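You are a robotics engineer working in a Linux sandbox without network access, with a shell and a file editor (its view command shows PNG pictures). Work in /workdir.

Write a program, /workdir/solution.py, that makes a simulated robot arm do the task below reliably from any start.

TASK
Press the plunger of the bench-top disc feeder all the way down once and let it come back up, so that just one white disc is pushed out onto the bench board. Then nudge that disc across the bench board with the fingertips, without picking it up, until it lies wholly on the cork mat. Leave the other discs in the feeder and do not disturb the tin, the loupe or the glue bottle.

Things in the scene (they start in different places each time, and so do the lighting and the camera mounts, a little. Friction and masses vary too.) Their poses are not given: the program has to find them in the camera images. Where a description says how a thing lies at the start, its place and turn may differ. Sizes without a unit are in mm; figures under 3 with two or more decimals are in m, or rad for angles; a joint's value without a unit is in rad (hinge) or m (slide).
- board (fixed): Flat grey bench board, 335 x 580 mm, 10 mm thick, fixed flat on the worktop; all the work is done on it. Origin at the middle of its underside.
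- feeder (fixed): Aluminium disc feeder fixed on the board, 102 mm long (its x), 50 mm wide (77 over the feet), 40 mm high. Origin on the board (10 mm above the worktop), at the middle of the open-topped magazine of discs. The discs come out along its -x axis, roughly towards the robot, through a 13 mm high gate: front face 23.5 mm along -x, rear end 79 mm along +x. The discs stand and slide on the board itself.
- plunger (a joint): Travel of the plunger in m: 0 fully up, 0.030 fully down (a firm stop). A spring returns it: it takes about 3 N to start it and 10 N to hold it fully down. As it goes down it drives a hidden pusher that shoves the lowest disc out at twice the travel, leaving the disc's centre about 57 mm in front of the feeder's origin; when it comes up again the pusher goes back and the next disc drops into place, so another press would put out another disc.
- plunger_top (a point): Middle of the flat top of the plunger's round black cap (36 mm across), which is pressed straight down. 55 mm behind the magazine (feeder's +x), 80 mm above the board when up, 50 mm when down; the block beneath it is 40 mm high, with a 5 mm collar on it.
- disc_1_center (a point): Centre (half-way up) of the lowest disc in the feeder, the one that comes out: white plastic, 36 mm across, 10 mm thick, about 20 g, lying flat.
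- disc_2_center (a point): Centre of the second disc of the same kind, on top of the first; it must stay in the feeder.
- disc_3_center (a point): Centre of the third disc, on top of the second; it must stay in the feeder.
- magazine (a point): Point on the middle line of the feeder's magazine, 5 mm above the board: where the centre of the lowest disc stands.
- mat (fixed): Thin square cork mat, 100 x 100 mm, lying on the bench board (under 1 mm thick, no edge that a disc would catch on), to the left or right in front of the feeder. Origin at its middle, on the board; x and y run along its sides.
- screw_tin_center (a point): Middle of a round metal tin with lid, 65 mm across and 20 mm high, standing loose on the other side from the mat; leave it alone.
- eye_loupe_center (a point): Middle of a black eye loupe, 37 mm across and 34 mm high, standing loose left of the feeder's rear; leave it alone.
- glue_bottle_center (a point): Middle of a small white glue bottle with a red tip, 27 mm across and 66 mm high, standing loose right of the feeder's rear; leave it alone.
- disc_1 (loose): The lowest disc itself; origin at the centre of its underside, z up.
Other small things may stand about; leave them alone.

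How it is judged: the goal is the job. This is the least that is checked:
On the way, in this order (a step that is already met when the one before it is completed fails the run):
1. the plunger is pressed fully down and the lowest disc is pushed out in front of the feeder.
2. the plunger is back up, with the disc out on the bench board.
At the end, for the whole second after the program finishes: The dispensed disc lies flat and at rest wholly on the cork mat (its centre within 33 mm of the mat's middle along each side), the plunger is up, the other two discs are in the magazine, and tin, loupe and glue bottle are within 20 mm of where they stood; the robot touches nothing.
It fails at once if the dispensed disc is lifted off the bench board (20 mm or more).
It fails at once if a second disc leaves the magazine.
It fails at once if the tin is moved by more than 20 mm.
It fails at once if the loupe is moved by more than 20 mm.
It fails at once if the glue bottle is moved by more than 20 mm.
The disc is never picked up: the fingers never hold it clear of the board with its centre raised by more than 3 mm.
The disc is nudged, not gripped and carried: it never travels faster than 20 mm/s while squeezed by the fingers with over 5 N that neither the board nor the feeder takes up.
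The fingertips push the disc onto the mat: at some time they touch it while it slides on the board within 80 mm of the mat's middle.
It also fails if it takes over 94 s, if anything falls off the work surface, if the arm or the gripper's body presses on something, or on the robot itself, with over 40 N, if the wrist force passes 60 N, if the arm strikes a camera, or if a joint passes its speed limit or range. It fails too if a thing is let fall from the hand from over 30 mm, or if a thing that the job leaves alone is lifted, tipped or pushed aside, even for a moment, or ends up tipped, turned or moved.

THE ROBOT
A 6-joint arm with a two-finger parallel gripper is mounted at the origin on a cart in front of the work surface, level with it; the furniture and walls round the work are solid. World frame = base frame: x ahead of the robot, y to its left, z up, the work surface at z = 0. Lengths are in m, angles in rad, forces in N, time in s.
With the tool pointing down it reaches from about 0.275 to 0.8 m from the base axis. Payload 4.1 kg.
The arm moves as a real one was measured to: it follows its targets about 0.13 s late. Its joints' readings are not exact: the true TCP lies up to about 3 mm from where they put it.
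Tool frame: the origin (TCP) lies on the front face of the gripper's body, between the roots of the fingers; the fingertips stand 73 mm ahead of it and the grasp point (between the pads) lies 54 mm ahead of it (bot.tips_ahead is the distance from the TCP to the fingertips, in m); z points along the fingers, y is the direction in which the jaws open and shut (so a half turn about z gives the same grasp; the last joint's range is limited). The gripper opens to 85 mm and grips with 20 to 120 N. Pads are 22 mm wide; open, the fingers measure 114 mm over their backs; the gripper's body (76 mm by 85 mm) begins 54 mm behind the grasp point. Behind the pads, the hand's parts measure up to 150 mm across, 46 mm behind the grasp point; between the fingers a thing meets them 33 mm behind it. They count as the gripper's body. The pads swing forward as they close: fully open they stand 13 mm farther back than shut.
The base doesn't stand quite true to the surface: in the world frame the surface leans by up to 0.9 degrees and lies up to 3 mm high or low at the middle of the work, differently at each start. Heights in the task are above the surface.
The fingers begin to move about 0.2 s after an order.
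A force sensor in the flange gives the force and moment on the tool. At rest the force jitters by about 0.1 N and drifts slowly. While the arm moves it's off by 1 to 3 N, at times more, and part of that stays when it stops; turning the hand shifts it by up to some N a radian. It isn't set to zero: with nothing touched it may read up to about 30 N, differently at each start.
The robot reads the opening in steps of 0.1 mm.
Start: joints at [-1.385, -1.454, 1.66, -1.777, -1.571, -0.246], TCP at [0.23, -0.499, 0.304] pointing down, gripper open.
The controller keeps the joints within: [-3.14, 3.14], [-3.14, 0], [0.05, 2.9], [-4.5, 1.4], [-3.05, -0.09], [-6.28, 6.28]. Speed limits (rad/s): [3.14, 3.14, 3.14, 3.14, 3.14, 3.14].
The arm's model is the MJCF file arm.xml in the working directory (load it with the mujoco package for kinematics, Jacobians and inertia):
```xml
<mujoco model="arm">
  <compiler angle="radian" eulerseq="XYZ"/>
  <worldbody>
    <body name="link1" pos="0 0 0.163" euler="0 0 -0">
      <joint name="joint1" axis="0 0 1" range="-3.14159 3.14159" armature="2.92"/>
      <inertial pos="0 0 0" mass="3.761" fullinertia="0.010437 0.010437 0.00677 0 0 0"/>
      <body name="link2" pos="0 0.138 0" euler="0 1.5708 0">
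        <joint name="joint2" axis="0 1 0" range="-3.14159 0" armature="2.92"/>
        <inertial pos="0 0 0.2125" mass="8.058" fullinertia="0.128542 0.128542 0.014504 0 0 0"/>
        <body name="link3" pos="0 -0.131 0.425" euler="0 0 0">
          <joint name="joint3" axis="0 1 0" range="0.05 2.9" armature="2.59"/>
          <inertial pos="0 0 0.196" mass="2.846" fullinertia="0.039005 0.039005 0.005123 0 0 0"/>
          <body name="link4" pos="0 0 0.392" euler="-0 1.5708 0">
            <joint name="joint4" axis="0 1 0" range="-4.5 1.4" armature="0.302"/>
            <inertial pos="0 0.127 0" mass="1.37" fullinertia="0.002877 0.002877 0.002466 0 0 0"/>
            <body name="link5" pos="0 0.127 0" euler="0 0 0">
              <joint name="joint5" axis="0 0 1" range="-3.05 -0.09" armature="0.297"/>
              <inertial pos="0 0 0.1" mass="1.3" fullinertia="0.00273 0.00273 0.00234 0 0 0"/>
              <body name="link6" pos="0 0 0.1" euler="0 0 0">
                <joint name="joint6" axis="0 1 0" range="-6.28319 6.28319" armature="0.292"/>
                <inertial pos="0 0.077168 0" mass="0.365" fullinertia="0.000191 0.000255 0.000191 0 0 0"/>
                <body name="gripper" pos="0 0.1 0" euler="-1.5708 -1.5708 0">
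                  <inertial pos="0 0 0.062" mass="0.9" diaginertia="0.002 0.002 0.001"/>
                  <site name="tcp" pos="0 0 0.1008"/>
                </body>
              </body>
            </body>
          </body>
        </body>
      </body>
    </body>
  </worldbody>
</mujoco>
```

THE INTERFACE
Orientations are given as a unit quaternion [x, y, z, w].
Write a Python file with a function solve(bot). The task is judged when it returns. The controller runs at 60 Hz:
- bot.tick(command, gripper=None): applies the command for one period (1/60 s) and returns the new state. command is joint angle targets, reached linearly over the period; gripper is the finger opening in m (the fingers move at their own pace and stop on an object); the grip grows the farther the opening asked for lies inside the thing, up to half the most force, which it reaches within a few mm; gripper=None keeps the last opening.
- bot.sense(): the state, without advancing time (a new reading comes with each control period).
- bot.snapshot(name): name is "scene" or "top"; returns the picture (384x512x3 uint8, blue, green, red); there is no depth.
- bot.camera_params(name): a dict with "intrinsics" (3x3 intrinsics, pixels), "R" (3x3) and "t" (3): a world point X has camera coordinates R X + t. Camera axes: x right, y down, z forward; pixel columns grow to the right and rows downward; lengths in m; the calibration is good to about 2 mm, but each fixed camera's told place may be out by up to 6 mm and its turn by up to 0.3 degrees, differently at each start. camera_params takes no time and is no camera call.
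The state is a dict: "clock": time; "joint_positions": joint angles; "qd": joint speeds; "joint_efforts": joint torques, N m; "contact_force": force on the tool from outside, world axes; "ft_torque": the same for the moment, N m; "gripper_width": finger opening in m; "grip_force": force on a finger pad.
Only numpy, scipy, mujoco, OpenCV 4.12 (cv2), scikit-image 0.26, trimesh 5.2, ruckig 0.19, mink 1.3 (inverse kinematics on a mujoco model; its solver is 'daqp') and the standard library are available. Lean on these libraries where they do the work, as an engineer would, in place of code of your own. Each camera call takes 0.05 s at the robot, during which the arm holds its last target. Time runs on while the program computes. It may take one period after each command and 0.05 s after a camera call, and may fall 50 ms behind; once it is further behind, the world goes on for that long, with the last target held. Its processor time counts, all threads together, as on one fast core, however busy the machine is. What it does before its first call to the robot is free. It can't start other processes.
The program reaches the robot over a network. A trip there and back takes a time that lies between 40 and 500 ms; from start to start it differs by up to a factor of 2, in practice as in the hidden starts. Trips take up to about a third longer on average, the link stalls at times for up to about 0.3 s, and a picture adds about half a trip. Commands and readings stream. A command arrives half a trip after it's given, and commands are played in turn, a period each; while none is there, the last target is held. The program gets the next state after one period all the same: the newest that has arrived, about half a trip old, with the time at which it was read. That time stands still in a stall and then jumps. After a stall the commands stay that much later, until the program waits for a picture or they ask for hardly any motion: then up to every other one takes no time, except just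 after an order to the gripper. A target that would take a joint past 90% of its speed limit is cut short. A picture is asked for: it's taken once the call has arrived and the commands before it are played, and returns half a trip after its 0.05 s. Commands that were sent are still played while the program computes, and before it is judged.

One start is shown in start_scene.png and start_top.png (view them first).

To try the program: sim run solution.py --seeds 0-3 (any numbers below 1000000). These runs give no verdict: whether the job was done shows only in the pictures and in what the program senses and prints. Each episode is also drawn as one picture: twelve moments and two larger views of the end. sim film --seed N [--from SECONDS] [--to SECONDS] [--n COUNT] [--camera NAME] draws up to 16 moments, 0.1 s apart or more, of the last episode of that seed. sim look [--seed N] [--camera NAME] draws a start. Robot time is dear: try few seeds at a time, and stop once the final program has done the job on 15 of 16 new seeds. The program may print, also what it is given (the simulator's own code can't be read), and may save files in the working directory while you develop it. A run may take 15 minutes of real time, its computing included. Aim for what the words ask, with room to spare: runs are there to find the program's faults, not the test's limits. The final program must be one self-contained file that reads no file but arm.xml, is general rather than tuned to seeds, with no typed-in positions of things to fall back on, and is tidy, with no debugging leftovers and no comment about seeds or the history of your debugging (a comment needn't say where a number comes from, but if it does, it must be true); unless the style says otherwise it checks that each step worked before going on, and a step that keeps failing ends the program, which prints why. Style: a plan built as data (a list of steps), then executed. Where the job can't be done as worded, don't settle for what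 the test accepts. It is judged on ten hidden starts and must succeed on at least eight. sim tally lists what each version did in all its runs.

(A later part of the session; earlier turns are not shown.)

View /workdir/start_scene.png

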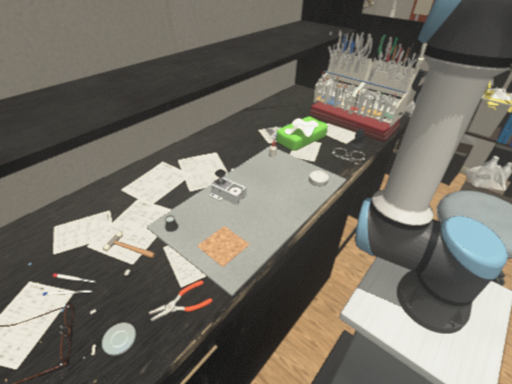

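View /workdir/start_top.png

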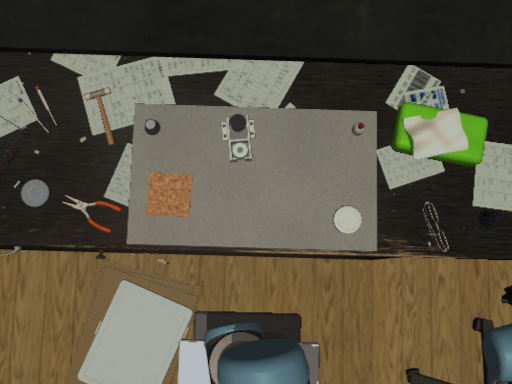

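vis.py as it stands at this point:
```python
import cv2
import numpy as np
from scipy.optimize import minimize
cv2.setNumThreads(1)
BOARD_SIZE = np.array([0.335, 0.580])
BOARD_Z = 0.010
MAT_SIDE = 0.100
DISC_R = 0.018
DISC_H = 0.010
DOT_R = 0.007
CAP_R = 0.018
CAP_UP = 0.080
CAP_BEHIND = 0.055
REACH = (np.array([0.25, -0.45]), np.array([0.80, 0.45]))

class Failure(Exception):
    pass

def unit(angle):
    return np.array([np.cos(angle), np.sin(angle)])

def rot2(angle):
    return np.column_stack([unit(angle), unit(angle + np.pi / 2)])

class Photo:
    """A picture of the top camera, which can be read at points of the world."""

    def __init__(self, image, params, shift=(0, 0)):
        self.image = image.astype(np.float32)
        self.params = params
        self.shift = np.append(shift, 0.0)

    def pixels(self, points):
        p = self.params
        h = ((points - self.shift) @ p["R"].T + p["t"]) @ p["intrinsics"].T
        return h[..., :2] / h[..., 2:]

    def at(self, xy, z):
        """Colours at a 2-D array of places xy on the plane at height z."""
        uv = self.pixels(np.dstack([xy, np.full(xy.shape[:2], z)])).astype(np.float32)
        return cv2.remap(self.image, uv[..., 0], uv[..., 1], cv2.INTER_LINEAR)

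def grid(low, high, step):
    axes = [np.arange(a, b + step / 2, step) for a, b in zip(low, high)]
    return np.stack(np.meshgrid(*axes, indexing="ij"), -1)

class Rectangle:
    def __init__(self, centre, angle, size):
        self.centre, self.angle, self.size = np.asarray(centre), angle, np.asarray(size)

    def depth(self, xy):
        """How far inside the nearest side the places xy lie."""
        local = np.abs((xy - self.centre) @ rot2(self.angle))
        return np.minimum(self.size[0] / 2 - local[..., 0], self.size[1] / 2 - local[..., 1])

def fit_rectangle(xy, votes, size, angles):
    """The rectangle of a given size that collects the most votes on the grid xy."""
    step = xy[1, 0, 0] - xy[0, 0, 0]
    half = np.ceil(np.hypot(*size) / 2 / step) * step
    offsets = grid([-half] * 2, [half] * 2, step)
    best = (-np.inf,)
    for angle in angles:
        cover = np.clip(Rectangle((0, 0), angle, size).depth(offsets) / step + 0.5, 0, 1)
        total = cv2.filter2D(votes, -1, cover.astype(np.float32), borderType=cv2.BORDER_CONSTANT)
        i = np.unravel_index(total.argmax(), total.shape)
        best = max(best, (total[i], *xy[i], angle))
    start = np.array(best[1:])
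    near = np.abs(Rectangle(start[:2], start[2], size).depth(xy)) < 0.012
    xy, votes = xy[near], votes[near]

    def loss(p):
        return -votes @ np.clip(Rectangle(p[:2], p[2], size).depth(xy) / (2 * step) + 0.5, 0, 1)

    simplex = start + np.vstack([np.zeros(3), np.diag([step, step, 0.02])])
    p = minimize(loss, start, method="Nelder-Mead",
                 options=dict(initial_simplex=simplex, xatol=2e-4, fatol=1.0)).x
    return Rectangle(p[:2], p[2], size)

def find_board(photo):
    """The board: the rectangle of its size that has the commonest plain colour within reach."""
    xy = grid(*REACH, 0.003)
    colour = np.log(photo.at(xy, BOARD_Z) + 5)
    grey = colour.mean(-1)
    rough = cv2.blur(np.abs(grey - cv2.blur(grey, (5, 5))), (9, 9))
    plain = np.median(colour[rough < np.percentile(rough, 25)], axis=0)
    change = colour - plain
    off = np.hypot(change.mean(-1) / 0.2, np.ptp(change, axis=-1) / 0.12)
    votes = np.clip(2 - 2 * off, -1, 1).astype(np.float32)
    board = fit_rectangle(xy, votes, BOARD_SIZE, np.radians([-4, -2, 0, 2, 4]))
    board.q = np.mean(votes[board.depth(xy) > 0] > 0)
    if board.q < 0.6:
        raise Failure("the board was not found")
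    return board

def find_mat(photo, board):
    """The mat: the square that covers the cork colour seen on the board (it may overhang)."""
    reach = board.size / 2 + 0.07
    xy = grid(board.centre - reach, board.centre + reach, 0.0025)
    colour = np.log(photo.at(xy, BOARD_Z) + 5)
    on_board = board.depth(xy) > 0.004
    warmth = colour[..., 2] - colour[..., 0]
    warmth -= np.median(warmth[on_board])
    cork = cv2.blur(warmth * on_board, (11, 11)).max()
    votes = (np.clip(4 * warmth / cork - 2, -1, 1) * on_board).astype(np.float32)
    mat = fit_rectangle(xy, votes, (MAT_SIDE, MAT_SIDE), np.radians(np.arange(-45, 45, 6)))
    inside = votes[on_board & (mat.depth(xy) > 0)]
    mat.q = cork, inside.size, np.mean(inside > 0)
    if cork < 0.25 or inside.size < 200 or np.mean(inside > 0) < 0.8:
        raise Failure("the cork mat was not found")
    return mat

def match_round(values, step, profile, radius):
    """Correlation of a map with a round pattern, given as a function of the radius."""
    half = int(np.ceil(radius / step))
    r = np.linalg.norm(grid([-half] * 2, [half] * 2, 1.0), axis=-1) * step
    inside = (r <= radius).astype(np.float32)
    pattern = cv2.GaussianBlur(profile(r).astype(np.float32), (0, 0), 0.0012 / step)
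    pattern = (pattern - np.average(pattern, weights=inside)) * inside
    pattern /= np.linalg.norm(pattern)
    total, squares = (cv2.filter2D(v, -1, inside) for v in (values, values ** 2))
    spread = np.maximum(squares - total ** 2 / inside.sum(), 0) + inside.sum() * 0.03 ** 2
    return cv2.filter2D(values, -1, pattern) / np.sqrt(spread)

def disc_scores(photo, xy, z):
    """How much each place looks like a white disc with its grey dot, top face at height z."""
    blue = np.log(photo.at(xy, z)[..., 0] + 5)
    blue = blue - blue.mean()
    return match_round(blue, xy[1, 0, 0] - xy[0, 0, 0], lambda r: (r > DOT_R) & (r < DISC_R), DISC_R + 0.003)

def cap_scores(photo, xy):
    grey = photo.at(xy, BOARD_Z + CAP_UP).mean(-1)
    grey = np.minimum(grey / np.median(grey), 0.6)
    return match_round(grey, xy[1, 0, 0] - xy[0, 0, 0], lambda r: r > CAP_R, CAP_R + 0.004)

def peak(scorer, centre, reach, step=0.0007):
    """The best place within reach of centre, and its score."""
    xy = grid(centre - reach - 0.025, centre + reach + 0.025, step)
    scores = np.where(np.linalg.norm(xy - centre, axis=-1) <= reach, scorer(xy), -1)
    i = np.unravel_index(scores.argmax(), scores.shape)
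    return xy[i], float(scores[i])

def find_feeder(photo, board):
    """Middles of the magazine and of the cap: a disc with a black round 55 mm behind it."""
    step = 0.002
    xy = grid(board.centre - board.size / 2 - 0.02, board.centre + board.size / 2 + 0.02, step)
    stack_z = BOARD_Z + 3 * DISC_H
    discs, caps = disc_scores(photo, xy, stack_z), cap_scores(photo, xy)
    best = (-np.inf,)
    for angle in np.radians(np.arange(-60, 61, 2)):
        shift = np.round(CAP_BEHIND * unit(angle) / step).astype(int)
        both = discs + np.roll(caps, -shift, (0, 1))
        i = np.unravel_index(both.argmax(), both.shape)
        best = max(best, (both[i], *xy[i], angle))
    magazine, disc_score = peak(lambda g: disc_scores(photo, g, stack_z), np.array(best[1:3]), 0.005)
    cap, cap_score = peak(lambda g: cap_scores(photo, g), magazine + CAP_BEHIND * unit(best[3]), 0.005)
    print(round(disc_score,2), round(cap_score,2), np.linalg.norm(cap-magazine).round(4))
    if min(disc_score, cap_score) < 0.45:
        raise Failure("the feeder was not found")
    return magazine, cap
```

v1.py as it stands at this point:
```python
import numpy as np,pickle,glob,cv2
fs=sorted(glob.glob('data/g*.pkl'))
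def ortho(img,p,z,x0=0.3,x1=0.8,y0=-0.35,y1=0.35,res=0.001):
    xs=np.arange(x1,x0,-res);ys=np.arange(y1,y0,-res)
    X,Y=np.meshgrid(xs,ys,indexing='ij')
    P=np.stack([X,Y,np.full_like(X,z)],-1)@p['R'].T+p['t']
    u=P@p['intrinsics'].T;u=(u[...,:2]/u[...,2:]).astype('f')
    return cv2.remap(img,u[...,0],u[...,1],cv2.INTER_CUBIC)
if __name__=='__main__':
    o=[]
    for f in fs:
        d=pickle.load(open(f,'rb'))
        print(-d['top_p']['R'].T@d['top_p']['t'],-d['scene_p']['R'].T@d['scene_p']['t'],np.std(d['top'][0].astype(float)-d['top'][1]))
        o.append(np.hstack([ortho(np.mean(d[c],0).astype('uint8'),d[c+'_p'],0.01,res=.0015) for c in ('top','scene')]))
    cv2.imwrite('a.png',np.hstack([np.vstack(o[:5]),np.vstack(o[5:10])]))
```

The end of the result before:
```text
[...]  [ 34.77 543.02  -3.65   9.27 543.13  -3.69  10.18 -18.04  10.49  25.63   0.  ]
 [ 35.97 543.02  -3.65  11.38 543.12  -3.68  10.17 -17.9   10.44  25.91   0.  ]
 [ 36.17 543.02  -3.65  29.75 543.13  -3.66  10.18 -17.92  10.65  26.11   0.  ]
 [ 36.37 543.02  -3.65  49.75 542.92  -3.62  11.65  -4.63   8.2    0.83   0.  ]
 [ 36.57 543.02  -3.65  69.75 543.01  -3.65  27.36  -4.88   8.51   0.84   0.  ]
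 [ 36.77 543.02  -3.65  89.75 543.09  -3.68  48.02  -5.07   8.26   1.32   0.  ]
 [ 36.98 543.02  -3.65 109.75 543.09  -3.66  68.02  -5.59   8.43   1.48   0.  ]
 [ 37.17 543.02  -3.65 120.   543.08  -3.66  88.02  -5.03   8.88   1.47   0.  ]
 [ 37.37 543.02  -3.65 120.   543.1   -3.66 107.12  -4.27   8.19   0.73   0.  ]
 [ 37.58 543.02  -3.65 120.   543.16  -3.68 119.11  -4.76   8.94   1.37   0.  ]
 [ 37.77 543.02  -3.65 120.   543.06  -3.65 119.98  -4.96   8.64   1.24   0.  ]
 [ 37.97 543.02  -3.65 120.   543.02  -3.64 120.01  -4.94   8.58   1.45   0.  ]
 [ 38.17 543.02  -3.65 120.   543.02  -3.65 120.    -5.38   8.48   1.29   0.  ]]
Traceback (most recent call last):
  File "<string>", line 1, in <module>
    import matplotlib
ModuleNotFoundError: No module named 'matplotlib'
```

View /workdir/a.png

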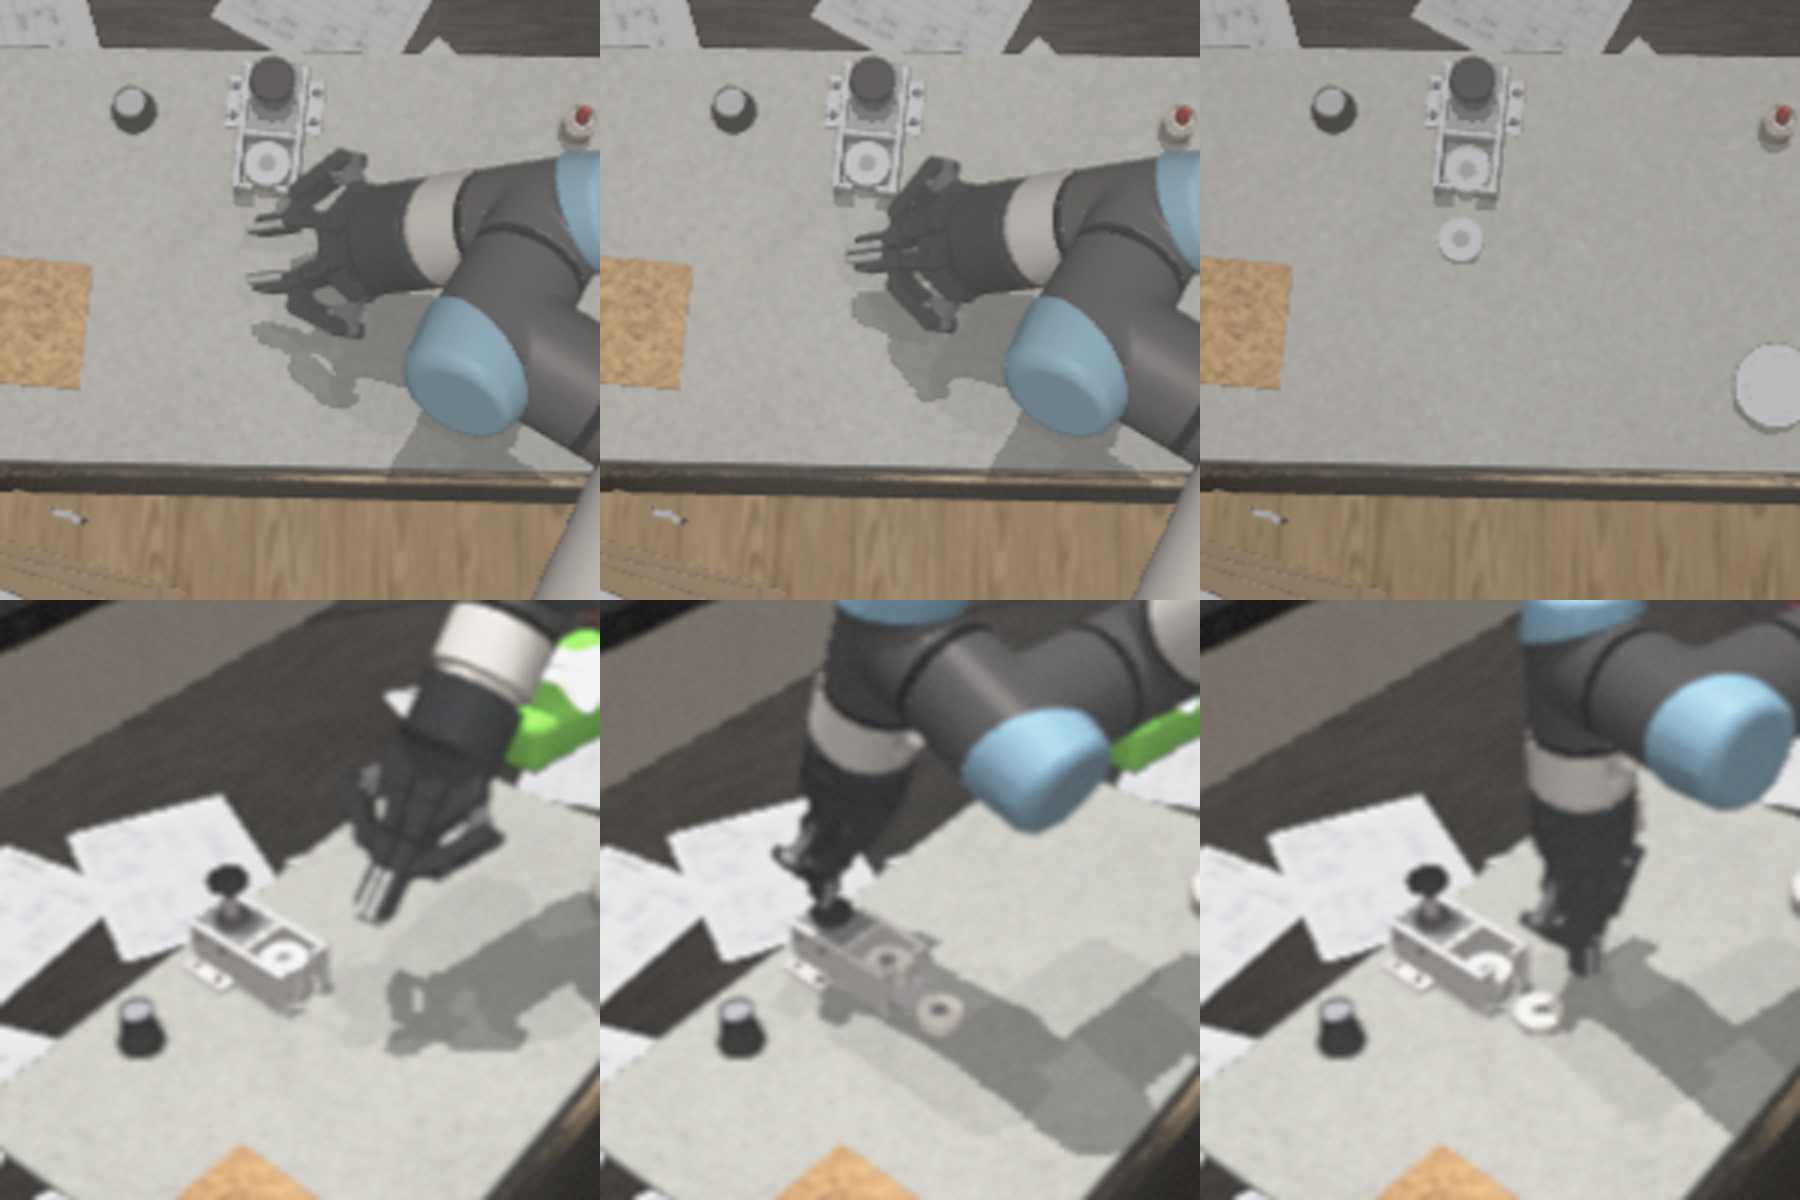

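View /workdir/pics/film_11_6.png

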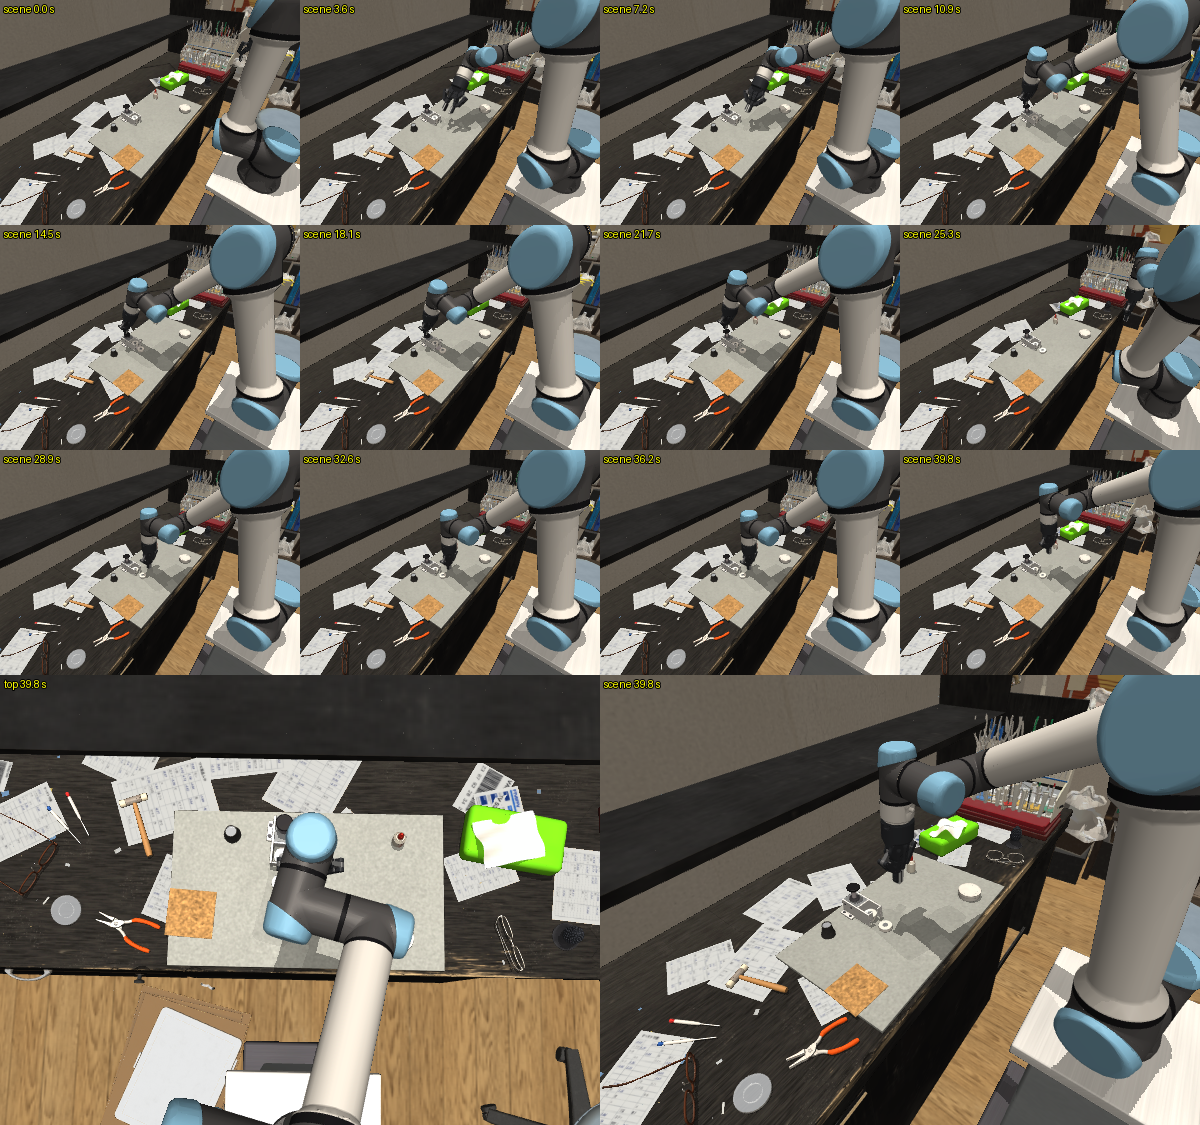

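```bash
cd /workdir; cat > solution.py <<'E'
"""Dispense one disc from the feeder and nudge it onto the cork mat.

The top camera finds the things and is lined up with the arm by a look at a fingertip; the
board's height is found by touch. After the press, the back of one finger slides the disc away
from the feeder, where there is no room for more; then two parted fingertips, between which the
disc centres itself, push it onto the mat. The steps are listed in PLAN.
Lengths are in m, angles in rad, forces in N.
"""
from collections import namedtuple

import cv2
import mink
import mujoco
import numpy as np
from ruckig import InputParameter, Ruckig, Synchronization, Trajectory
from scipy.optimize import minimize
from scipy.spatial.transform import Rotation

cv2.setNumThreads(1)

# Sizes of the things
BOARD_SIZE, BOARD_Z = (0.335, 0.580), 0.010
MAT_SIZE = (0.100, 0.100)
DISC_R, DISC_H, DOT_R = 0.018, 0.010, 0.007
DISC_OUT = 0.057
FEEDER_FRONT, FEEDER_REAR, FEEDER_WIDTH, FEEDER_H = 0.0235, 0.079, 0.050, 0.040
CAP_R, CAP_BEHIND, CAP_UP, CAP_DOWN = 0.018, 0.055, 0.080, 0.050
TIN_R, TIN_H = 0.0325, 0.020
LOUPE_R, LOUPE_H = 0.0185, 0.034
BOTTLE_R, BOTTLE_H = 0.0135, 0.066

# The robot
DT = 1 / 60
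PAD_WIDTH, PAD_THICKNESS = 0.022, 0.008
WORKSPACE = ((0.25, -0.45), (0.80, 0.45))
OUT_OF_VIEW = (0.24, -0.26, 0.15)

# The moves
TRAVEL_Z = 0.12            # fingertips above everything on the board
SHOW_ROLL = 0.95           # turns the back of a finger to the top camera
PRESS_LEAN = 0.35          # keeps the wrist away from the shelf behind the bench
PUSH_HEIGHT = 0.0035       # fingertips above the board
PUSH_SPEED = 0.05
RUN_UP = 0.010             # the fingers come down this far behind the disc
FORK_GAP = 0.024           # opening for the two-finger push, well under the disc's width
SIDESTEP = 0.085           # length of the one-finger push
MIN_CLEARANCE = 0.004
BUMP_FORCE = 15.0
LAST_RETRY_TIME = 80.0


class Failure(Exception):
    """A step did not work; the message says why."""


# ---------------------------------------------------------------- geometry

def unit(angle):
    return np.array([np.cos(angle), np.sin(angle)])


def bearing(vector):
    return np.arctan2(vector[1], vector[0])


def axes(angle):
    return np.column_stack([unit(angle), unit(angle + np.pi / 2)])


def grid(low, high, step):
    ticks = [np.arange(a, b + step / 2, step) for a, b in zip(low, high)]
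    return np.stack(np.meshgrid(*ticks, indexing="ij"), -1)


def grid_step(xy):
    return xy[1, 0, 0] - xy[0, 0, 0]


def best_of(xy, scores):
    i = np.unravel_index(scores.argmax(), scores.shape)
    return xy[i], float(scores[i])


class Rectangle:
    def __init__(self, centre, angle, size):
        self.centre, self.angle, self.size = np.asarray(centre), angle, np.asarray(size)

    def depth(self, xy):
        """How far inside the nearest side the places xy lie; negative outside."""
        local = np.abs((xy - self.centre) @ axes(self.angle))
        return np.minimum(self.size[0] / 2 - local[..., 0], self.size[1] / 2 - local[..., 1])

    def points(self, step, border=0.0):
        """A grid along the world's axes that covers the rectangle and a border."""
        half = np.abs(axes(self.angle)) @ self.size / 2 + border
        return grid(self.centre - half, self.centre + half, step)

    def outline(self):
        corners = np.array([[1, 1], [1, -1], [-1, -1], [-1, 1]]) * self.size / 2
        local = np.linspace(corners, np.roll(corners, 1, axis=0), 50).reshape(-1, 2)
        return self.centre + local @ axes(self.angle).T


# ---------------------------------------------------------------- vision

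class Photo:
    """A picture that is read at world points; shift corrects the camera's told place."""

    def __init__(self, image, camera, shift):
        self.image = image.astype(np.float32)
        self.intrinsics, self.rotation = np.array(camera["intrinsics"]), np.array(camera["R"])
        self.eye = np.append(shift, 0.0) - self.rotation.T @ camera["t"]

    def log_colours(self, points):
        """Logarithm of blue, green and red at a 2-D array of points in space."""
        h = (points - self.eye) @ (self.intrinsics @ self.rotation).T
        u, v = ((h[..., i] / h[..., 2]).astype(np.float32) for i in (0, 1))
        return np.log(cv2.remap(self.image, u, v, cv2.INTER_LINEAR) + 5)

    def on_plane(self, xy, height):
        """The same at places xy, at a height above the board."""
        return self.log_colours(np.dstack([xy, np.full(xy.shape[:2], BOARD_Z + height)]))


def fit_rectangle(xy, votes, size, angles):
    """The rectangle of a given size that collects the most votes on the grid xy."""
    step = grid_step(xy)
    half = np.ceil(np.hypot(*size) / 2 / step) * step
    offsets = grid([-half] * 2, [half] * 2, step)
    candidates = []
    for angle in angles:
        cover = np.clip(Rectangle((0, 0), angle, size).depth(offsets) / step + 0.5, 0, 1)
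        total = cv2.filter2D(votes, -1, cover.astype(np.float32), borderType=cv2.BORDER_CONSTANT)
        centre, score = best_of(xy, total)
        candidates.append((score, *centre, angle))
    start = np.array(max(candidates)[1:])
    rim = np.abs(Rectangle(start[:2], start[2], size).depth(xy)) < 0.012
    xy, votes = xy[rim], votes[rim]

    def loss(p):
        return -votes @ np.clip(Rectangle(p[:2], p[2], size).depth(xy) / (2 * step) + 0.5, 0, 1)

    simplex = start + np.vstack([np.zeros(3), np.diag([step, step, 0.02])])
    p = minimize(loss, start, method="Nelder-Mead",
                 options={"initial_simplex": simplex, "xatol": 2e-4, "fatol": 1.0}).x
    return Rectangle(p[:2], p[2], size)


def find_board(photo):
    """The board: the rectangle of its size that has the commonest plain colour in reach."""
    xy = grid(*WORKSPACE, 0.003)
    colour = photo.on_plane(xy, 0)
    grey = colour.mean(-1)
    roughness = cv2.blur(np.abs(grey - cv2.blur(grey, (5, 5))), (9, 9))
    change = colour - np.median(colour[roughness < np.percentile(roughness, 25)], axis=0)
    unlike = np.hypot(change.mean(-1) / 0.2, np.ptp(change, axis=-1) / 0.12)
    votes = np.clip(2 - 2 * unlike, -1, 1).astype(np.float32)
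    board = fit_rectangle(xy, votes, BOARD_SIZE, np.radians(np.arange(-4, 5, 2)))
    if np.mean(votes[board.depth(xy) > 0] > 0) < 0.6:
        raise Failure("the board is not to be seen")
    return board


def find_mat(photo, board):
    """The mat: the square that covers the cork colour on the board. It may overhang the board."""
    xy = board.points(0.0025, border=0.07)
    colour = photo.on_plane(xy, 0)
    on_board = board.depth(xy) > 0.004
    warmth = colour[..., 2] - colour[..., 0]
    warmth -= np.median(warmth[on_board])
    cork = max(cv2.blur(warmth * on_board, (11, 11)).max(), 0.25)
    votes = (np.clip(4 * warmth / cork - 2, -1, 1) * on_board).astype(np.float32)
    mat = fit_rectangle(xy, votes, MAT_SIZE, np.radians(np.arange(-45, 45, 6)))
    inside = votes[on_board & (mat.depth(xy) > 0)]
    if inside.size < 150 or np.mean(inside > 0) < 0.8:
        raise Failure("the cork mat is not to be seen")
    return mat


def correlate(values, pattern, window):
    """Normalised correlation with a pattern inside a window; plain areas score about zero."""
    window = window.astype(np.float32)
    pattern = cv2.GaussianBlur(pattern.astype(np.float32), (0, 0), 0.8)
    pattern = (pattern - np.average(pattern, weights=window)) * window
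    values = values - values.mean()
    total, squares = (cv2.filter2D(v, -1, window) for v in (values, values ** 2))
    spread = np.maximum(squares - total ** 2 / window.sum(), 0) + window.sum() * 0.03 ** 2
    return cv2.filter2D(values, -1, pattern / np.linalg.norm(pattern)) / np.sqrt(spread)


def ring_scores(xy, values, inner, outer):
    """How much each place is the middle of a ring of high values."""
    step = grid_step(xy)
    half = np.ceil(outer / step + 0.004 / step)
    r = np.linalg.norm(grid([-half] * 2, [half] * 2, 1.0), axis=-1) * step
    return correlate(values, (r >= inner) & (r < outer), r <= outer + 0.004)


def disc_scores(photo, xy, stack=1):
    """The top disc of a stack: white round a grey dot. Blue sets it off best from the cork."""
    return ring_scores(xy, photo.on_plane(xy, stack * DISC_H)[..., 0], DOT_R, DISC_R)


def darkness(photo, xy, height):
    """High for black things, and level for all that is nearly as bright as the board."""
    grey = photo.on_plane(xy, height).mean(-1)
    return np.maximum(0.65 - np.exp(grey - np.percentile(grey, 60)), 0)


def cap_scores(photo, xy):
    return ring_scores(xy, darkness(photo, xy, CAP_UP), 0, CAP_R)


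def tin_scores(photo, xy):
    return ring_scores(xy, photo.on_plane(xy, TIN_H).mean(-1), 0, TIN_R)


def loupe_scores(photo, xy):
    return ring_scores(xy, darkness(photo, xy, LOUPE_H / 2), 0.6 * LOUPE_R, LOUPE_R)


def bottle_scores(photo, xy):
    colour = photo.on_plane(xy, 0.9 * BOTTLE_H)
    return ring_scores(xy, colour[..., 2] - colour[..., 1], 0, 0.005)


def find_near(scorer, photo, centre, reach, **options):
    """The best place for a scorer within reach of centre, and its score."""
    xy = grid(centre - reach - 0.04, centre + reach + 0.04, 0.001)
    near = np.linalg.norm(xy - centre, axis=-1) <= reach
    return best_of(xy, np.where(near, scorer(photo, xy, **options), -1))


def find_feeder(photo, board):
    """The magazine's middle and the cap as seen: a disc with a black round behind it."""
    xy = board.points(0.002, border=0.02)
    discs, caps = disc_scores(photo, xy, stack=3), cap_scores(photo, xy)
    candidates = []
    for angle in np.radians(np.arange(-60, 61, 2)):
        cells = np.round(CAP_BEHIND * unit(angle) / grid_step(xy)).astype(int)
        place, score = best_of(xy, discs + np.roll(caps, -cells, (0, 1)))
        candidates.append((score, *place, angle))
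    _, x, y, angle = max(candidates)
    magazine, disc_score = find_near(disc_scores, photo, np.array([x, y]), 0.005, stack=3)
    cap, cap_score = find_near(cap_scores, photo, magazine + CAP_BEHIND * unit(angle), 0.006)
    if min(disc_score, cap_score) < 0.45:
        raise Failure("the feeder is not to be seen")
    return magazine, cap


Bystander = namedtuple("Bystander", "name scorer radius height place")
BYSTANDER_KINDS = [("tin", tin_scores, TIN_R, TIN_H),
                   ("loupe", loupe_scores, LOUPE_R, LOUPE_H),
                   ("glue bottle", bottle_scores, BOTTLE_R, BOTTLE_H)]


def find_bystanders(photo, board, mat, feeder):
    xy = board.points(0.002, border=0.04)
    free = (board.depth(xy) > 0) & (mat.depth(xy) < -0.01) & (feeder.depth(xy) < -0.025)
    found = []
    for name, scorer, radius, height in BYSTANDER_KINDS:
        place, score = best_of(xy, np.where(free, scorer(photo, xy), -1))
        if score < 0.4:
            print(f"note: the {name} cannot be made out")
        else:
            found.append(Bystander(name, scorer, radius, height, place))
    return found


def find_camera_shift(photo, tips, rotation):
    """From where a finger's black back is seen to end, to where the joints say that it ends."""
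    up = rotation[:, 1] * np.sign(rotation[2, 1])
    end = tips + PAD_THICKNESS * up
    plane = rotation[:, [0, 2]].T
    offsets = grid([-0.045] * 2, [0.045] * 2, 0.001)
    points = end + offsets @ plane
    across, along = np.moveaxis(grid([-0.018] * 2, [0.018] * 2, 0.001), -1, 0)
    finger = (np.abs(across) < PAD_WIDTH / 2) & (along < 0)
    scores = correlate(-photo.log_colours(points).mean(-1), finger, along < 0.010)
    seen, score = best_of(points, np.where(np.abs(offsets).max(-1) < 0.025, scores, -1))
    if score < 0.6:
        raise Failure("the fingertip is not to be seen")
    ray = seen - photo.eye
    return (end - photo.eye - ray * (end[2] - photo.eye[2]) / ray[2])[:2]


class Layout:
    """Where everything stands before the press, and where the disc is to go."""

    def __init__(self, photo):
        self.board = find_board(photo)
        self.mat = find_mat(photo, self.board)
        self.magazine, self.cap_seen = find_feeder(photo, self.board)
        self.yaw = bearing(self.cap_seen - self.magazine)
        self.cap = self.along_feeder(CAP_BEHIND)
        self.outlet = self.along_feeder(-DISC_OUT)
        self.feeder = Rectangle(self.along_feeder((FEEDER_REAR - FEEDER_FRONT) / 2), self.yaw,
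                                (FEEDER_REAR + FEEDER_FRONT, FEEDER_WIDTH))
        self.bystanders = find_bystanders(photo, self.board, self.mat, self.feeder)
        xy = self.mat.points(0.001)
        self.goal, self.goal_room = best_of(xy, self.room(xy))
        if self.goal_room < 0.002:
            raise Failure("too little of the mat lies on the board to hold the disc")

    def along_feeder(self, distance):
        return self.magazine + distance * unit(self.yaw)

    def room(self, xy):
        """How far a disc at xy is from jutting over the mat's edge or tipping off the board."""
        return np.minimum(self.mat.depth(xy) - DISC_R, self.board.depth(xy) - 0.005)

    def nearest_obstacle(self, push):
        """The least clearance of the hand during a push, and from what."""
        gaps = [(-self.feeder.depth(push.sweep(FEEDER_H).outline()).max(), "feeder")]
        gaps += [(-push.sweep(b.height).depth(b.place) - b.radius, b.name) for b in self.bystanders]
        return min(gaps)


# ---------------------------------------------------------------- motion

class Push:
    """A straight push of the disc: with two parted fingertips, or with the back of a finger."""

    def __init__(self, disc, goal, fork):
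        self.goal, self.fork = goal, fork
        self.angle = bearing(goal - disc)
        self.direction = unit(self.angle)
        if fork:
            self.gap, self.heading = FORK_GAP, self.angle
            standoff = PAD_WIDTH / 2 + np.sqrt(DISC_R ** 2 - (FORK_GAP / 2) ** 2)
        else:
            self.gap, self.heading = 0.0, self.angle + np.pi / 2
            standoff = PAD_THICKNESS + DISC_R
        self.start = disc - (standoff + RUN_UP) * self.direction
        self.end = goal - standoff * self.direction

    def sweep(self, height):
        """The area that the fingers pass over below a height; they widen upwards."""
        along_jaws = self.gap + 2 * np.interp(height, [0.02, 0.04, 0.07], [0.014, 0.026, 0.04])
        across_jaws = np.interp(height, [0.02, 0.05], [PAD_WIDTH, 0.04])
        length, width = (across_jaws, along_jaws) if self.fork else (along_jaws, across_jaws)
        travel = np.linalg.norm(self.end - self.start)
        return Rectangle((self.start + self.end) / 2, self.angle, (travel + length, width))


class Arm:
    """Moves the point between the shut fingertips. A pose is x, y, z, heading, lean, roll:
    heading turns tool x about the vertical, lean and roll tip the hand about tool y and x."""

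    def __init__(self, bot):
        self.bot = bot
        model = mujoco.MjModel.from_xml_path("arm.xml")
        self.commanded, self.measured = mink.Configuration(model), mink.Configuration(model)
        self.task = mink.FrameTask("tcp", "site", position_cost=1.0, orientation_cost=0.5)
        self.state = bot.sense()
        self.commanded.update(np.array(self.state["joint_positions"]))
        tips, rotation = self.hand()
        self.pose = np.array([*tips, bearing(rotation[:, 0]), 0.0, 0.0])

    def hand(self):
        """Place of the fingertips and rotation of the hand, by the joints' readings."""
        self.measured.update(np.array(self.state["joint_positions"]))
        frame = self.measured.get_transform_frame_to_world("tcp", "site").as_matrix()
        return frame[:3, 3] + self.bot.tips_ahead * frame[:3, 2], frame[:3, :3]

    def force(self):
        return np.array(self.state["contact_force"])

    def command(self, pose, gripper=None):
        self.pose = np.array(pose, float)
        rotation = Rotation.from_euler("ZYX", self.pose[3:] + [0, 0, np.pi]).as_matrix()
        tcp = self.pose[:3] - self.bot.tips_ahead * rotation[:, 2]
        self.task.set_target(
            mink.SE3.from_rotation_and_translation(mink.SO3.from_matrix(rotation), tcp))
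        for _ in range(2):
            speeds = mink.solve_ik(self.commanded, [self.task], DT, "daqp", damping=1e-8)
            self.commanded.integrate_inplace(speeds, DT)
        self.state = self.bot.tick(self.commanded.q.copy(), gripper)

    def hold(self, seconds):
        for _ in range(round(seconds / DT)):
            self.command(self.pose)

    def set_gap(self, gap):
        self.command(self.pose, gap)

    def move(self, position, angles=None, speed=0.4, zero=None):
        """Move in a straight line. Given the force sensor's zero, stop at a bump."""
        request = InputParameter(6)
        request.current_position = list(self.pose)
        request.target_position = [*position, *(self.pose[3:] if angles is None else angles)]
        span = np.abs(position - self.pose[:3]) + 1e-9
        request.max_velocity = [speed * span.max() / np.linalg.norm(span)] * 3 + [1.2, 1.0, 1.0]
        request.max_acceleration = [min(1.0, 6 * speed)] * 3 + [3.0] * 3
        request.max_jerk = [8.0] * 3 + [20.0] * 3
        request.synchronization = Synchronization.Phase
        path = Trajectory(6)
        Ruckig(6).calculate(request, path)
        for t in np.arange(DT, path.duration + DT, DT):
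            self.command(path.at_time(min(t, path.duration))[0])
            if zero is not None and np.linalg.norm(self.force() - zero) > BUMP_FORCE:
                self.move(self.hand()[0] + [0, 0, 0.002], speed=0.1)
                raise Failure("the fingers bumped into something")

    def move_to_height(self, z, **options):
        self.move([*self.pose[:2], z], **options)

    def rise(self):
        if self.pose[2] < TRAVEL_Z - 1e-6:
            self.move_to_height(TRAVEL_Z)

    def travel(self, xy, heading, lean=0.0, roll=0.0):
        """Go above xy. The hand is alike after half a turn, so it faces away from the base."""
        if np.cos(heading - bearing(xy)) < 0:
            heading, lean, roll = heading + np.pi, -lean, -roll
        self.rise()
        self.move([*xy, TRAVEL_Z], [bearing(unit(heading)), lean, roll])

    def clear_view(self):
        self.rise()
        self.move(OUT_OF_VIEW, [0.0, 0.0, 0.0])

    def settle(self, gap=None):
        """Wait until the readings show the hand at its target; returns the force at rest."""
        for _ in range(round(3.0 / DT)):
            self.command(self.pose)
            arrived = np.linalg.norm(self.hand()[0] - self.pose[:3]) < 0.0003
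            if arrived and (gap is None or abs(self.state["gripper_width"] - gap) < 0.002):
                break
        else:
            raise Failure("the hand did not reach its target")
        forces = []
        for _ in range(8):
            self.command(self.pose)
            forces.append(self.force())
        return np.median(forces, axis=0)

    def creep_down(self, lowest, zero, force, lead):
        """Go down until something pushes back; returns the height of the fingertips then.
        The target stays within lead of the last reading, which bounds the force whatever the
        network's delay."""
        for _ in range(round(15.0 / DT)):
            z = self.hand()[0][2]
            if self.force()[2] - zero[2] > force:
                return z
            if z < lowest:
                break
            pose = self.pose.copy()
            pose[2] = min(pose[2], max(pose[2] - 0.003 * DT, z - lead))
            self.command(pose)
        raise Failure("nothing firm was felt at the expected height")


# ---------------------------------------------------------------- the job

class Job:
    """The steps. Each checks its own result and raises Failure if it is not right."""

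    def __init__(self, bot):
        self.bot = bot
        self.arm = Arm(bot)
        self.camera = bot.camera_params("top")
        self.shift = np.zeros(2)
        self.first_image = self.layout = self.disc = self.photo = None
        self.touches = []

    def look(self):
        self.arm.clear_view()
        self.arm.hold(0.1)
        self.photo = Photo(self.bot.snapshot("top"), self.camera, self.shift)

    def locate_disc(self, expected, reach):
        self.disc = None
        self.look()
        place, score = find_near(disc_scores, self.photo, expected, reach)
        if score < 0.5:
            raise Failure("no disc lies where it should")
        self.disc = place

    def board_z(self, xy):
        """The board's height in the arm's terms: the least sloping plane through the touches."""
        if not self.touches:
            return BOARD_Z
        mean = np.mean(self.touches, axis=0)
        spread = np.array(self.touches) - mean
        slope = np.linalg.lstsq(spread[:, :2], spread[:, 2], rcond=1e-3)[0]
        return mean[2] + slope @ (xy - mean[:2])

    def touch_board(self, xy, doubt):
        """Measure the board's height at xy, known so far to within doubt."""
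        arm, expected = self.arm, self.board_z(xy)
        arm.travel(xy, self.layout.yaw)
        arm.move_to_height(expected + doubt, speed=0.2)
        zero = arm.settle(gap=0.0)
        z = arm.creep_down(expected - doubt - 0.003, zero, force=5.0, lead=0.0008)
        arm.rise()
        self.touches.append([*xy, z])

    def sidestep(self, disc):
        """A push across the feeder's front to the mat's side, angled a little towards the goal."""
        forward, sideways = (self.layout.goal - disc) @ axes(self.layout.yaw + np.pi)
        slant = np.clip(np.arctan2(forward, abs(sideways)), 0, np.radians(12))
        angle = self.layout.yaw + np.pi + np.sign(sideways) * (np.pi / 2 - slant)
        return Push(disc, disc + min(SIDESTEP, 0.6 * abs(sideways)) * unit(angle), fork=False)

    def carry_out(self, push):
        """Come down behind the disc, push it, draw back, and look where it lies."""
        clearance, obstacle = self.layout.nearest_obstacle(push)
        if clearance < MIN_CLEARANCE:
            raise Failure(f"the {obstacle} is in the way of the fingers")
        arm = self.arm
        start, end = ([*p, self.board_z(p) + PUSH_HEIGHT] for p in (push.start, push.end))
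        arm.set_gap(push.gap)
        arm.travel(push.start, push.heading)
        arm.move_to_height(start[2] + DISC_H + 0.005, speed=0.2)
        zero = arm.settle(push.gap)
        try:
            arm.move(start, speed=0.02, zero=zero)
            arm.move(end, speed=PUSH_SPEED, zero=zero)
            arm.move(end - 0.005 * np.append(push.direction, 0), speed=PUSH_SPEED)
        finally:
            self.locate_disc(*self.search_area(push))

    @staticmethod
    def search_area(push):
        """Centre and reach of a circle that holds the disc wherever a push may have left it."""
        return (push.start + push.goal) / 2, np.linalg.norm(push.goal - push.start) / 2 + 0.02

    def survey(self):
        self.first_image = self.bot.snapshot("top")
        self.layout = Layout(Photo(self.first_image, self.camera, self.shift))

    def align_camera(self):
        arm = self.arm
        arm.set_gap(0.0)
        arm.travel(self.layout.along_feeder(-0.09), 0.0, roll=SHOW_ROLL)
        arm.settle(gap=0.0)
        photo = Photo(self.bot.snapshot("top"), self.camera, np.zeros(2))
        shift = find_camera_shift(photo, *arm.hand())
        if np.linalg.norm(shift) > 0.02:
            raise Failure("the camera and the arm disagree by more than they can")
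        self.shift = shift
        self.layout = Layout(Photo(self.first_image, self.camera, shift))

    def feel_board(self):
        layout = self.layout
        self.touches = []
        self.touch_board(layout.outlet, doubt=0.008)
        self.touch_board(layout.outlet + 0.85 * (layout.goal - layout.outlet), doubt=0.005)

    def press_plunger(self):
        """Leaning towards the base, the pads press with their nearer edge."""
        arm, cap = self.arm, self.layout.cap
        edge_back, edge_down = PAD_WIDTH / 2 * unit(PRESS_LEAN)
        base = self.board_z(cap) + edge_down
        arm.travel(cap + [edge_back, 0], 0.0, lean=-PRESS_LEAN)
        zero = arm.settle(gap=0.0)
        arm.move_to_height(base + CAP_UP + 0.007, speed=0.1)
        try:
            arm.move_to_height(base + CAP_DOWN + 0.006, speed=0.02)
            arm.settle_under_load()
            stop = arm.creep_down(base + CAP_DOWN - 0.009, zero, force=16.0, lead=0.0014)
            arm.hold(0.3)
        finally:
            arm.move_to_height(base + CAP_UP + 0.007, speed=0.03)
        print(f"the plunger met its stop {1000 * (stop - base):.0f} mm above the board")

    def check_feeder(self):
        layout = self.layout
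        if find_near(cap_scores, self.photo, layout.cap_seen, 0.002)[1] < 0.5:
            raise Failure("the plunger is not up")
        if find_near(disc_scores, self.photo, layout.magazine, 0.005, stack=2)[1] < 0.4:
            raise Failure("no disc is left in the magazine")

    def confirm_dispensed(self):
        self.locate_disc(self.layout.outlet, 0.025)
        self.check_feeder()

    def nudge_from_feeder(self):
        self.require_disc()
        self.carry_out(self.sidestep(self.disc))
        clearance, obstacle = self.layout.nearest_obstacle(Push(self.disc, self.layout.goal, True))
        if obstacle == "feeder" and clearance < MIN_CLEARANCE:
            raise Failure("the disc is still too near the feeder")

    def nudge_onto_mat(self):
        self.require_disc()
        layout = self.layout
        self.carry_out(Push(self.disc, layout.goal, fork=True))
        room = layout.room(self.disc)
        if room < layout.goal_room / 2:
            miss = 1000 * np.linalg.norm(self.disc - layout.goal)
            raise Failure(f"the disc lies {miss:.0f} mm from its place on the mat")
        print(f"the disc lies on the mat with {1000 * room:.0f} mm to spare")

    def require_disc(self):
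        if self.disc is None:
            raise Failure("the disc is lost from sight")

    def inspect(self):
        self.locate_disc(self.layout.goal, 0.04)
        if self.layout.room(self.disc) < 0:
            raise Failure("the disc did not stay on the mat")
        self.check_feeder()
        for thing in self.layout.bystanders:
            place, _ = find_near(thing.scorer, self.photo, thing.place, 0.01)
            if np.linalg.norm(place - thing.place) > 0.005:
                raise Failure(f"the {thing.name} has moved")


Step = namedtuple("Step", "name action tries")

PLAN = [
    Step("find the things", Job.survey, tries=3),
    Step("line the camera up with the arm", Job.align_camera, tries=3),
    Step("feel the board's height", Job.feel_board, tries=2),
    Step("press the plunger", Job.press_plunger, tries=1),  # another press, another disc
    Step("see that a disc is out and the plunger up", Job.confirm_dispensed, tries=3),
    Step("nudge the disc away from the feeder", Job.nudge_from_feeder, tries=2),
    Step("nudge the disc onto the mat", Job.nudge_onto_mat, tries=4),
    Step("inspect the result", Job.inspect, tries=2),
]


def run_step(job, step):
    for _ in range(step.tries):
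        try:
            step.action(job)
            return True
        except Failure as failure:
            print(f"{step.name}: {failure}")
        if job.bot.sense()["clock"] > LAST_RETRY_TIME:
            print("no time is left for another try")
            break
    return False


def solve(bot):
    job = Job(bot)
    for step in PLAN:
        if not run_step(job, step):
            print(f"stopped: could not {step.name}")
            job.arm.rise()
            return
    print("done")
E
sed -i '/arm.settle_under_load()/d' solution.py
cat > wrap.py <<'E'

# ---- dev harness
import pickle,time
_solve=solve
class Rec:
    def __init__(s,b): s.b=b; s.tips_ahead=b.tips_ahead; s.log=[]; s.snaps=[]; s.job=None
    def sense(s): return s.b.sense()
    def camera_params(s,n): return s.b.camera_params(n)
    def snapshot(s,n):
        im=s.b.snapshot(n); s.snaps.append((im,s.job.arm.hand())); return im
    def tick(s,q,g=None):
        st=s.b.tick(q,g); a=s.job.arm
        s.log.append([st['clock'],*a.pose[:3],*a.hand()[0],*st['contact_force'],st['gripper_width'],st['grip_force']]); return st
_rs=run_step
def run_step(job,step):
    job.bot.job=job; r=_rs(job,step); m=lambda v:np.round(np.array(v)*1000,1).tolist()
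    t='  [%.1f] %s'%(job.bot.sense()['clock'],step.action.__name__); L=job.layout
    if step.action is Job.align_camera and r: t+=f' shift {m(job.shift)} board {m(L.board.centre)} mag {m(L.magazine)} yaw {np.degrees(L.yaw):.0f} goal {m(L.goal)} room {m(L.goal_room)} nby {len(L.bystanders)}'
    elif step.action is Job.feel_board: t+=f' {m(job.touches)}'
    elif job.disc is None or step.action is Job.inspect: return r
    print(t); return r
_co=Job.carry_out
def co(s,p):
    c=s.layout.nearest_obstacle(p); _co(s,p); e=(s.disc-p.goal)@axes(p.angle)
    print('   push fork=%d clear %.0f %s err along/across %.1f %.1f'%(p.fork,c[0]*1000,c[1],*(e*1000)))
Job.carry_out=co
def solve(bot):
    r=Rec(bot)
    try: _solve(r)
    finally: pickle.dump(dict(log=np.array(r.log),snaps=r.snaps,P=bot.camera_params('top'),shift=r.job.shift),open('data/r%d.pkl'%time.time_ns(),'wb'))
E
cat > v6.py <<'E'
import pickle,glob,time
from solution import *
for f in sorted(glob.glob('data/g*.pkl')):
    d=pickle.load(open(f,'rb'));t=time.process_time()
    ph=Photo(d['top'][0],d['top_p'],np.zeros(2));L=Layout(ph);t=time.process_time()-t
    j=Job.__new__(Job);j.layout=L;p=j.sidestep(L.outlet);p2=Push(p.goal,L.goal,True)
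    print(round(t,2),round(np.degrees(L.yaw),1),L.goal.round(3),round(L.goal_room,3),round(find_near(cap_scores,ph,L.cap_seen,.002)[1],2),[(b.place.round(3).tolist(),round(find_near(b.scorer,ph,b.place,.01)[1],2)) for b in L.bystanders],'%.3f %s'%L.nearest_obstacle(p),'%.3f %s'%L.nearest_obstacle(p2))
print(Rotation.from_euler("ZYX",[0,-.35,np.pi]).as_matrix()[:,2],Rotation.from_euler("ZYX",[0,0,np.pi+.95]).as_matrix()[:,2])
E
python v6.py
```

```text
0.35 15.3 [ 0.45  -0.206] 0.032 0.91 [([0.428, 0.212], 0.93), ([0.622, 0.242], 0.49), ([0.662, -0.172], 0.88)] 0.009 feeder 0.018 feeder
0.31 -19.4 [0.468 0.27 ] 0.015 0.87 [([0.437, -0.225], 0.92), ([0.625, 0.245], 0.48), ([0.607, -0.171], 0.91)] 0.009 feeder 0.019 feeder
0.29 2.1 [0.392 0.256] 0.025 0.86 [([0.444, -0.136], 0.92), ([0.622, 0.23], 0.5), ([0.654, -0.196], 0.9)] 0.012 feeder 0.011 feeder
0.3 -16.3 [ 0.444 -0.166] 0.032 0.91 [([0.454, 0.236], 0.9), ([0.656, 0.21], 0.43), ([0.604, -0.194], 0.91)] 0.016 feeder 0.008 feeder
0.29 -7.4 [0.439 0.191] 0.032 0.87 [([0.468, -0.215], 0.85), ([0.652, 0.227], 0.45), ([0.558, -0.161], 0.94)] 0.009 feeder 0.016 feeder
0.3 -15.6 [ 0.438 -0.119] 0.032 0.89 [([0.425, 0.216], 0.85), ([0.607, 0.188], 0.52), ([0.581, -0.19], 0.89)] 0.013 feeder 0.011 feeder
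0.28 -5.3 [0.473 0.243] 0.032 0.8 [([0.431, -0.194], 0.86), ([0.645, 0.16], 0.48), ([0.637, -0.192], 0.87)] 0.009 feeder 0.019 feeder
0.28 -10.6 [0.396 0.207] 0.025 0.87 [([0.431, -0.18], 0.89), ([0.627, 0.182], 0.52), ([0.657, -0.188], 0.87)] 0.009 feeder 0.018 feeder
0.29 8.5 [ 0.442 -0.16 ] 0.032 0.86 [([0.432, 0.214], 0.84), ([0.584, 0.238], 0.5), ([0.662, -0.234], 0.87)] 0.009 feeder 0.016 feeder
0.28 10.8 [ 0.464 -0.148] 0.032 0.7 [([0.468, 0.182], 0.9), ([0.636, 0.184], 0.47), ([0.582, -0.192], 0.91)] 0.009 feeder 0.010 feeder
[ 3.42897807e-01 -1.22464680e-16 -9.39372713e-01] [ 0.          0.8134155  -0.58168309]
```

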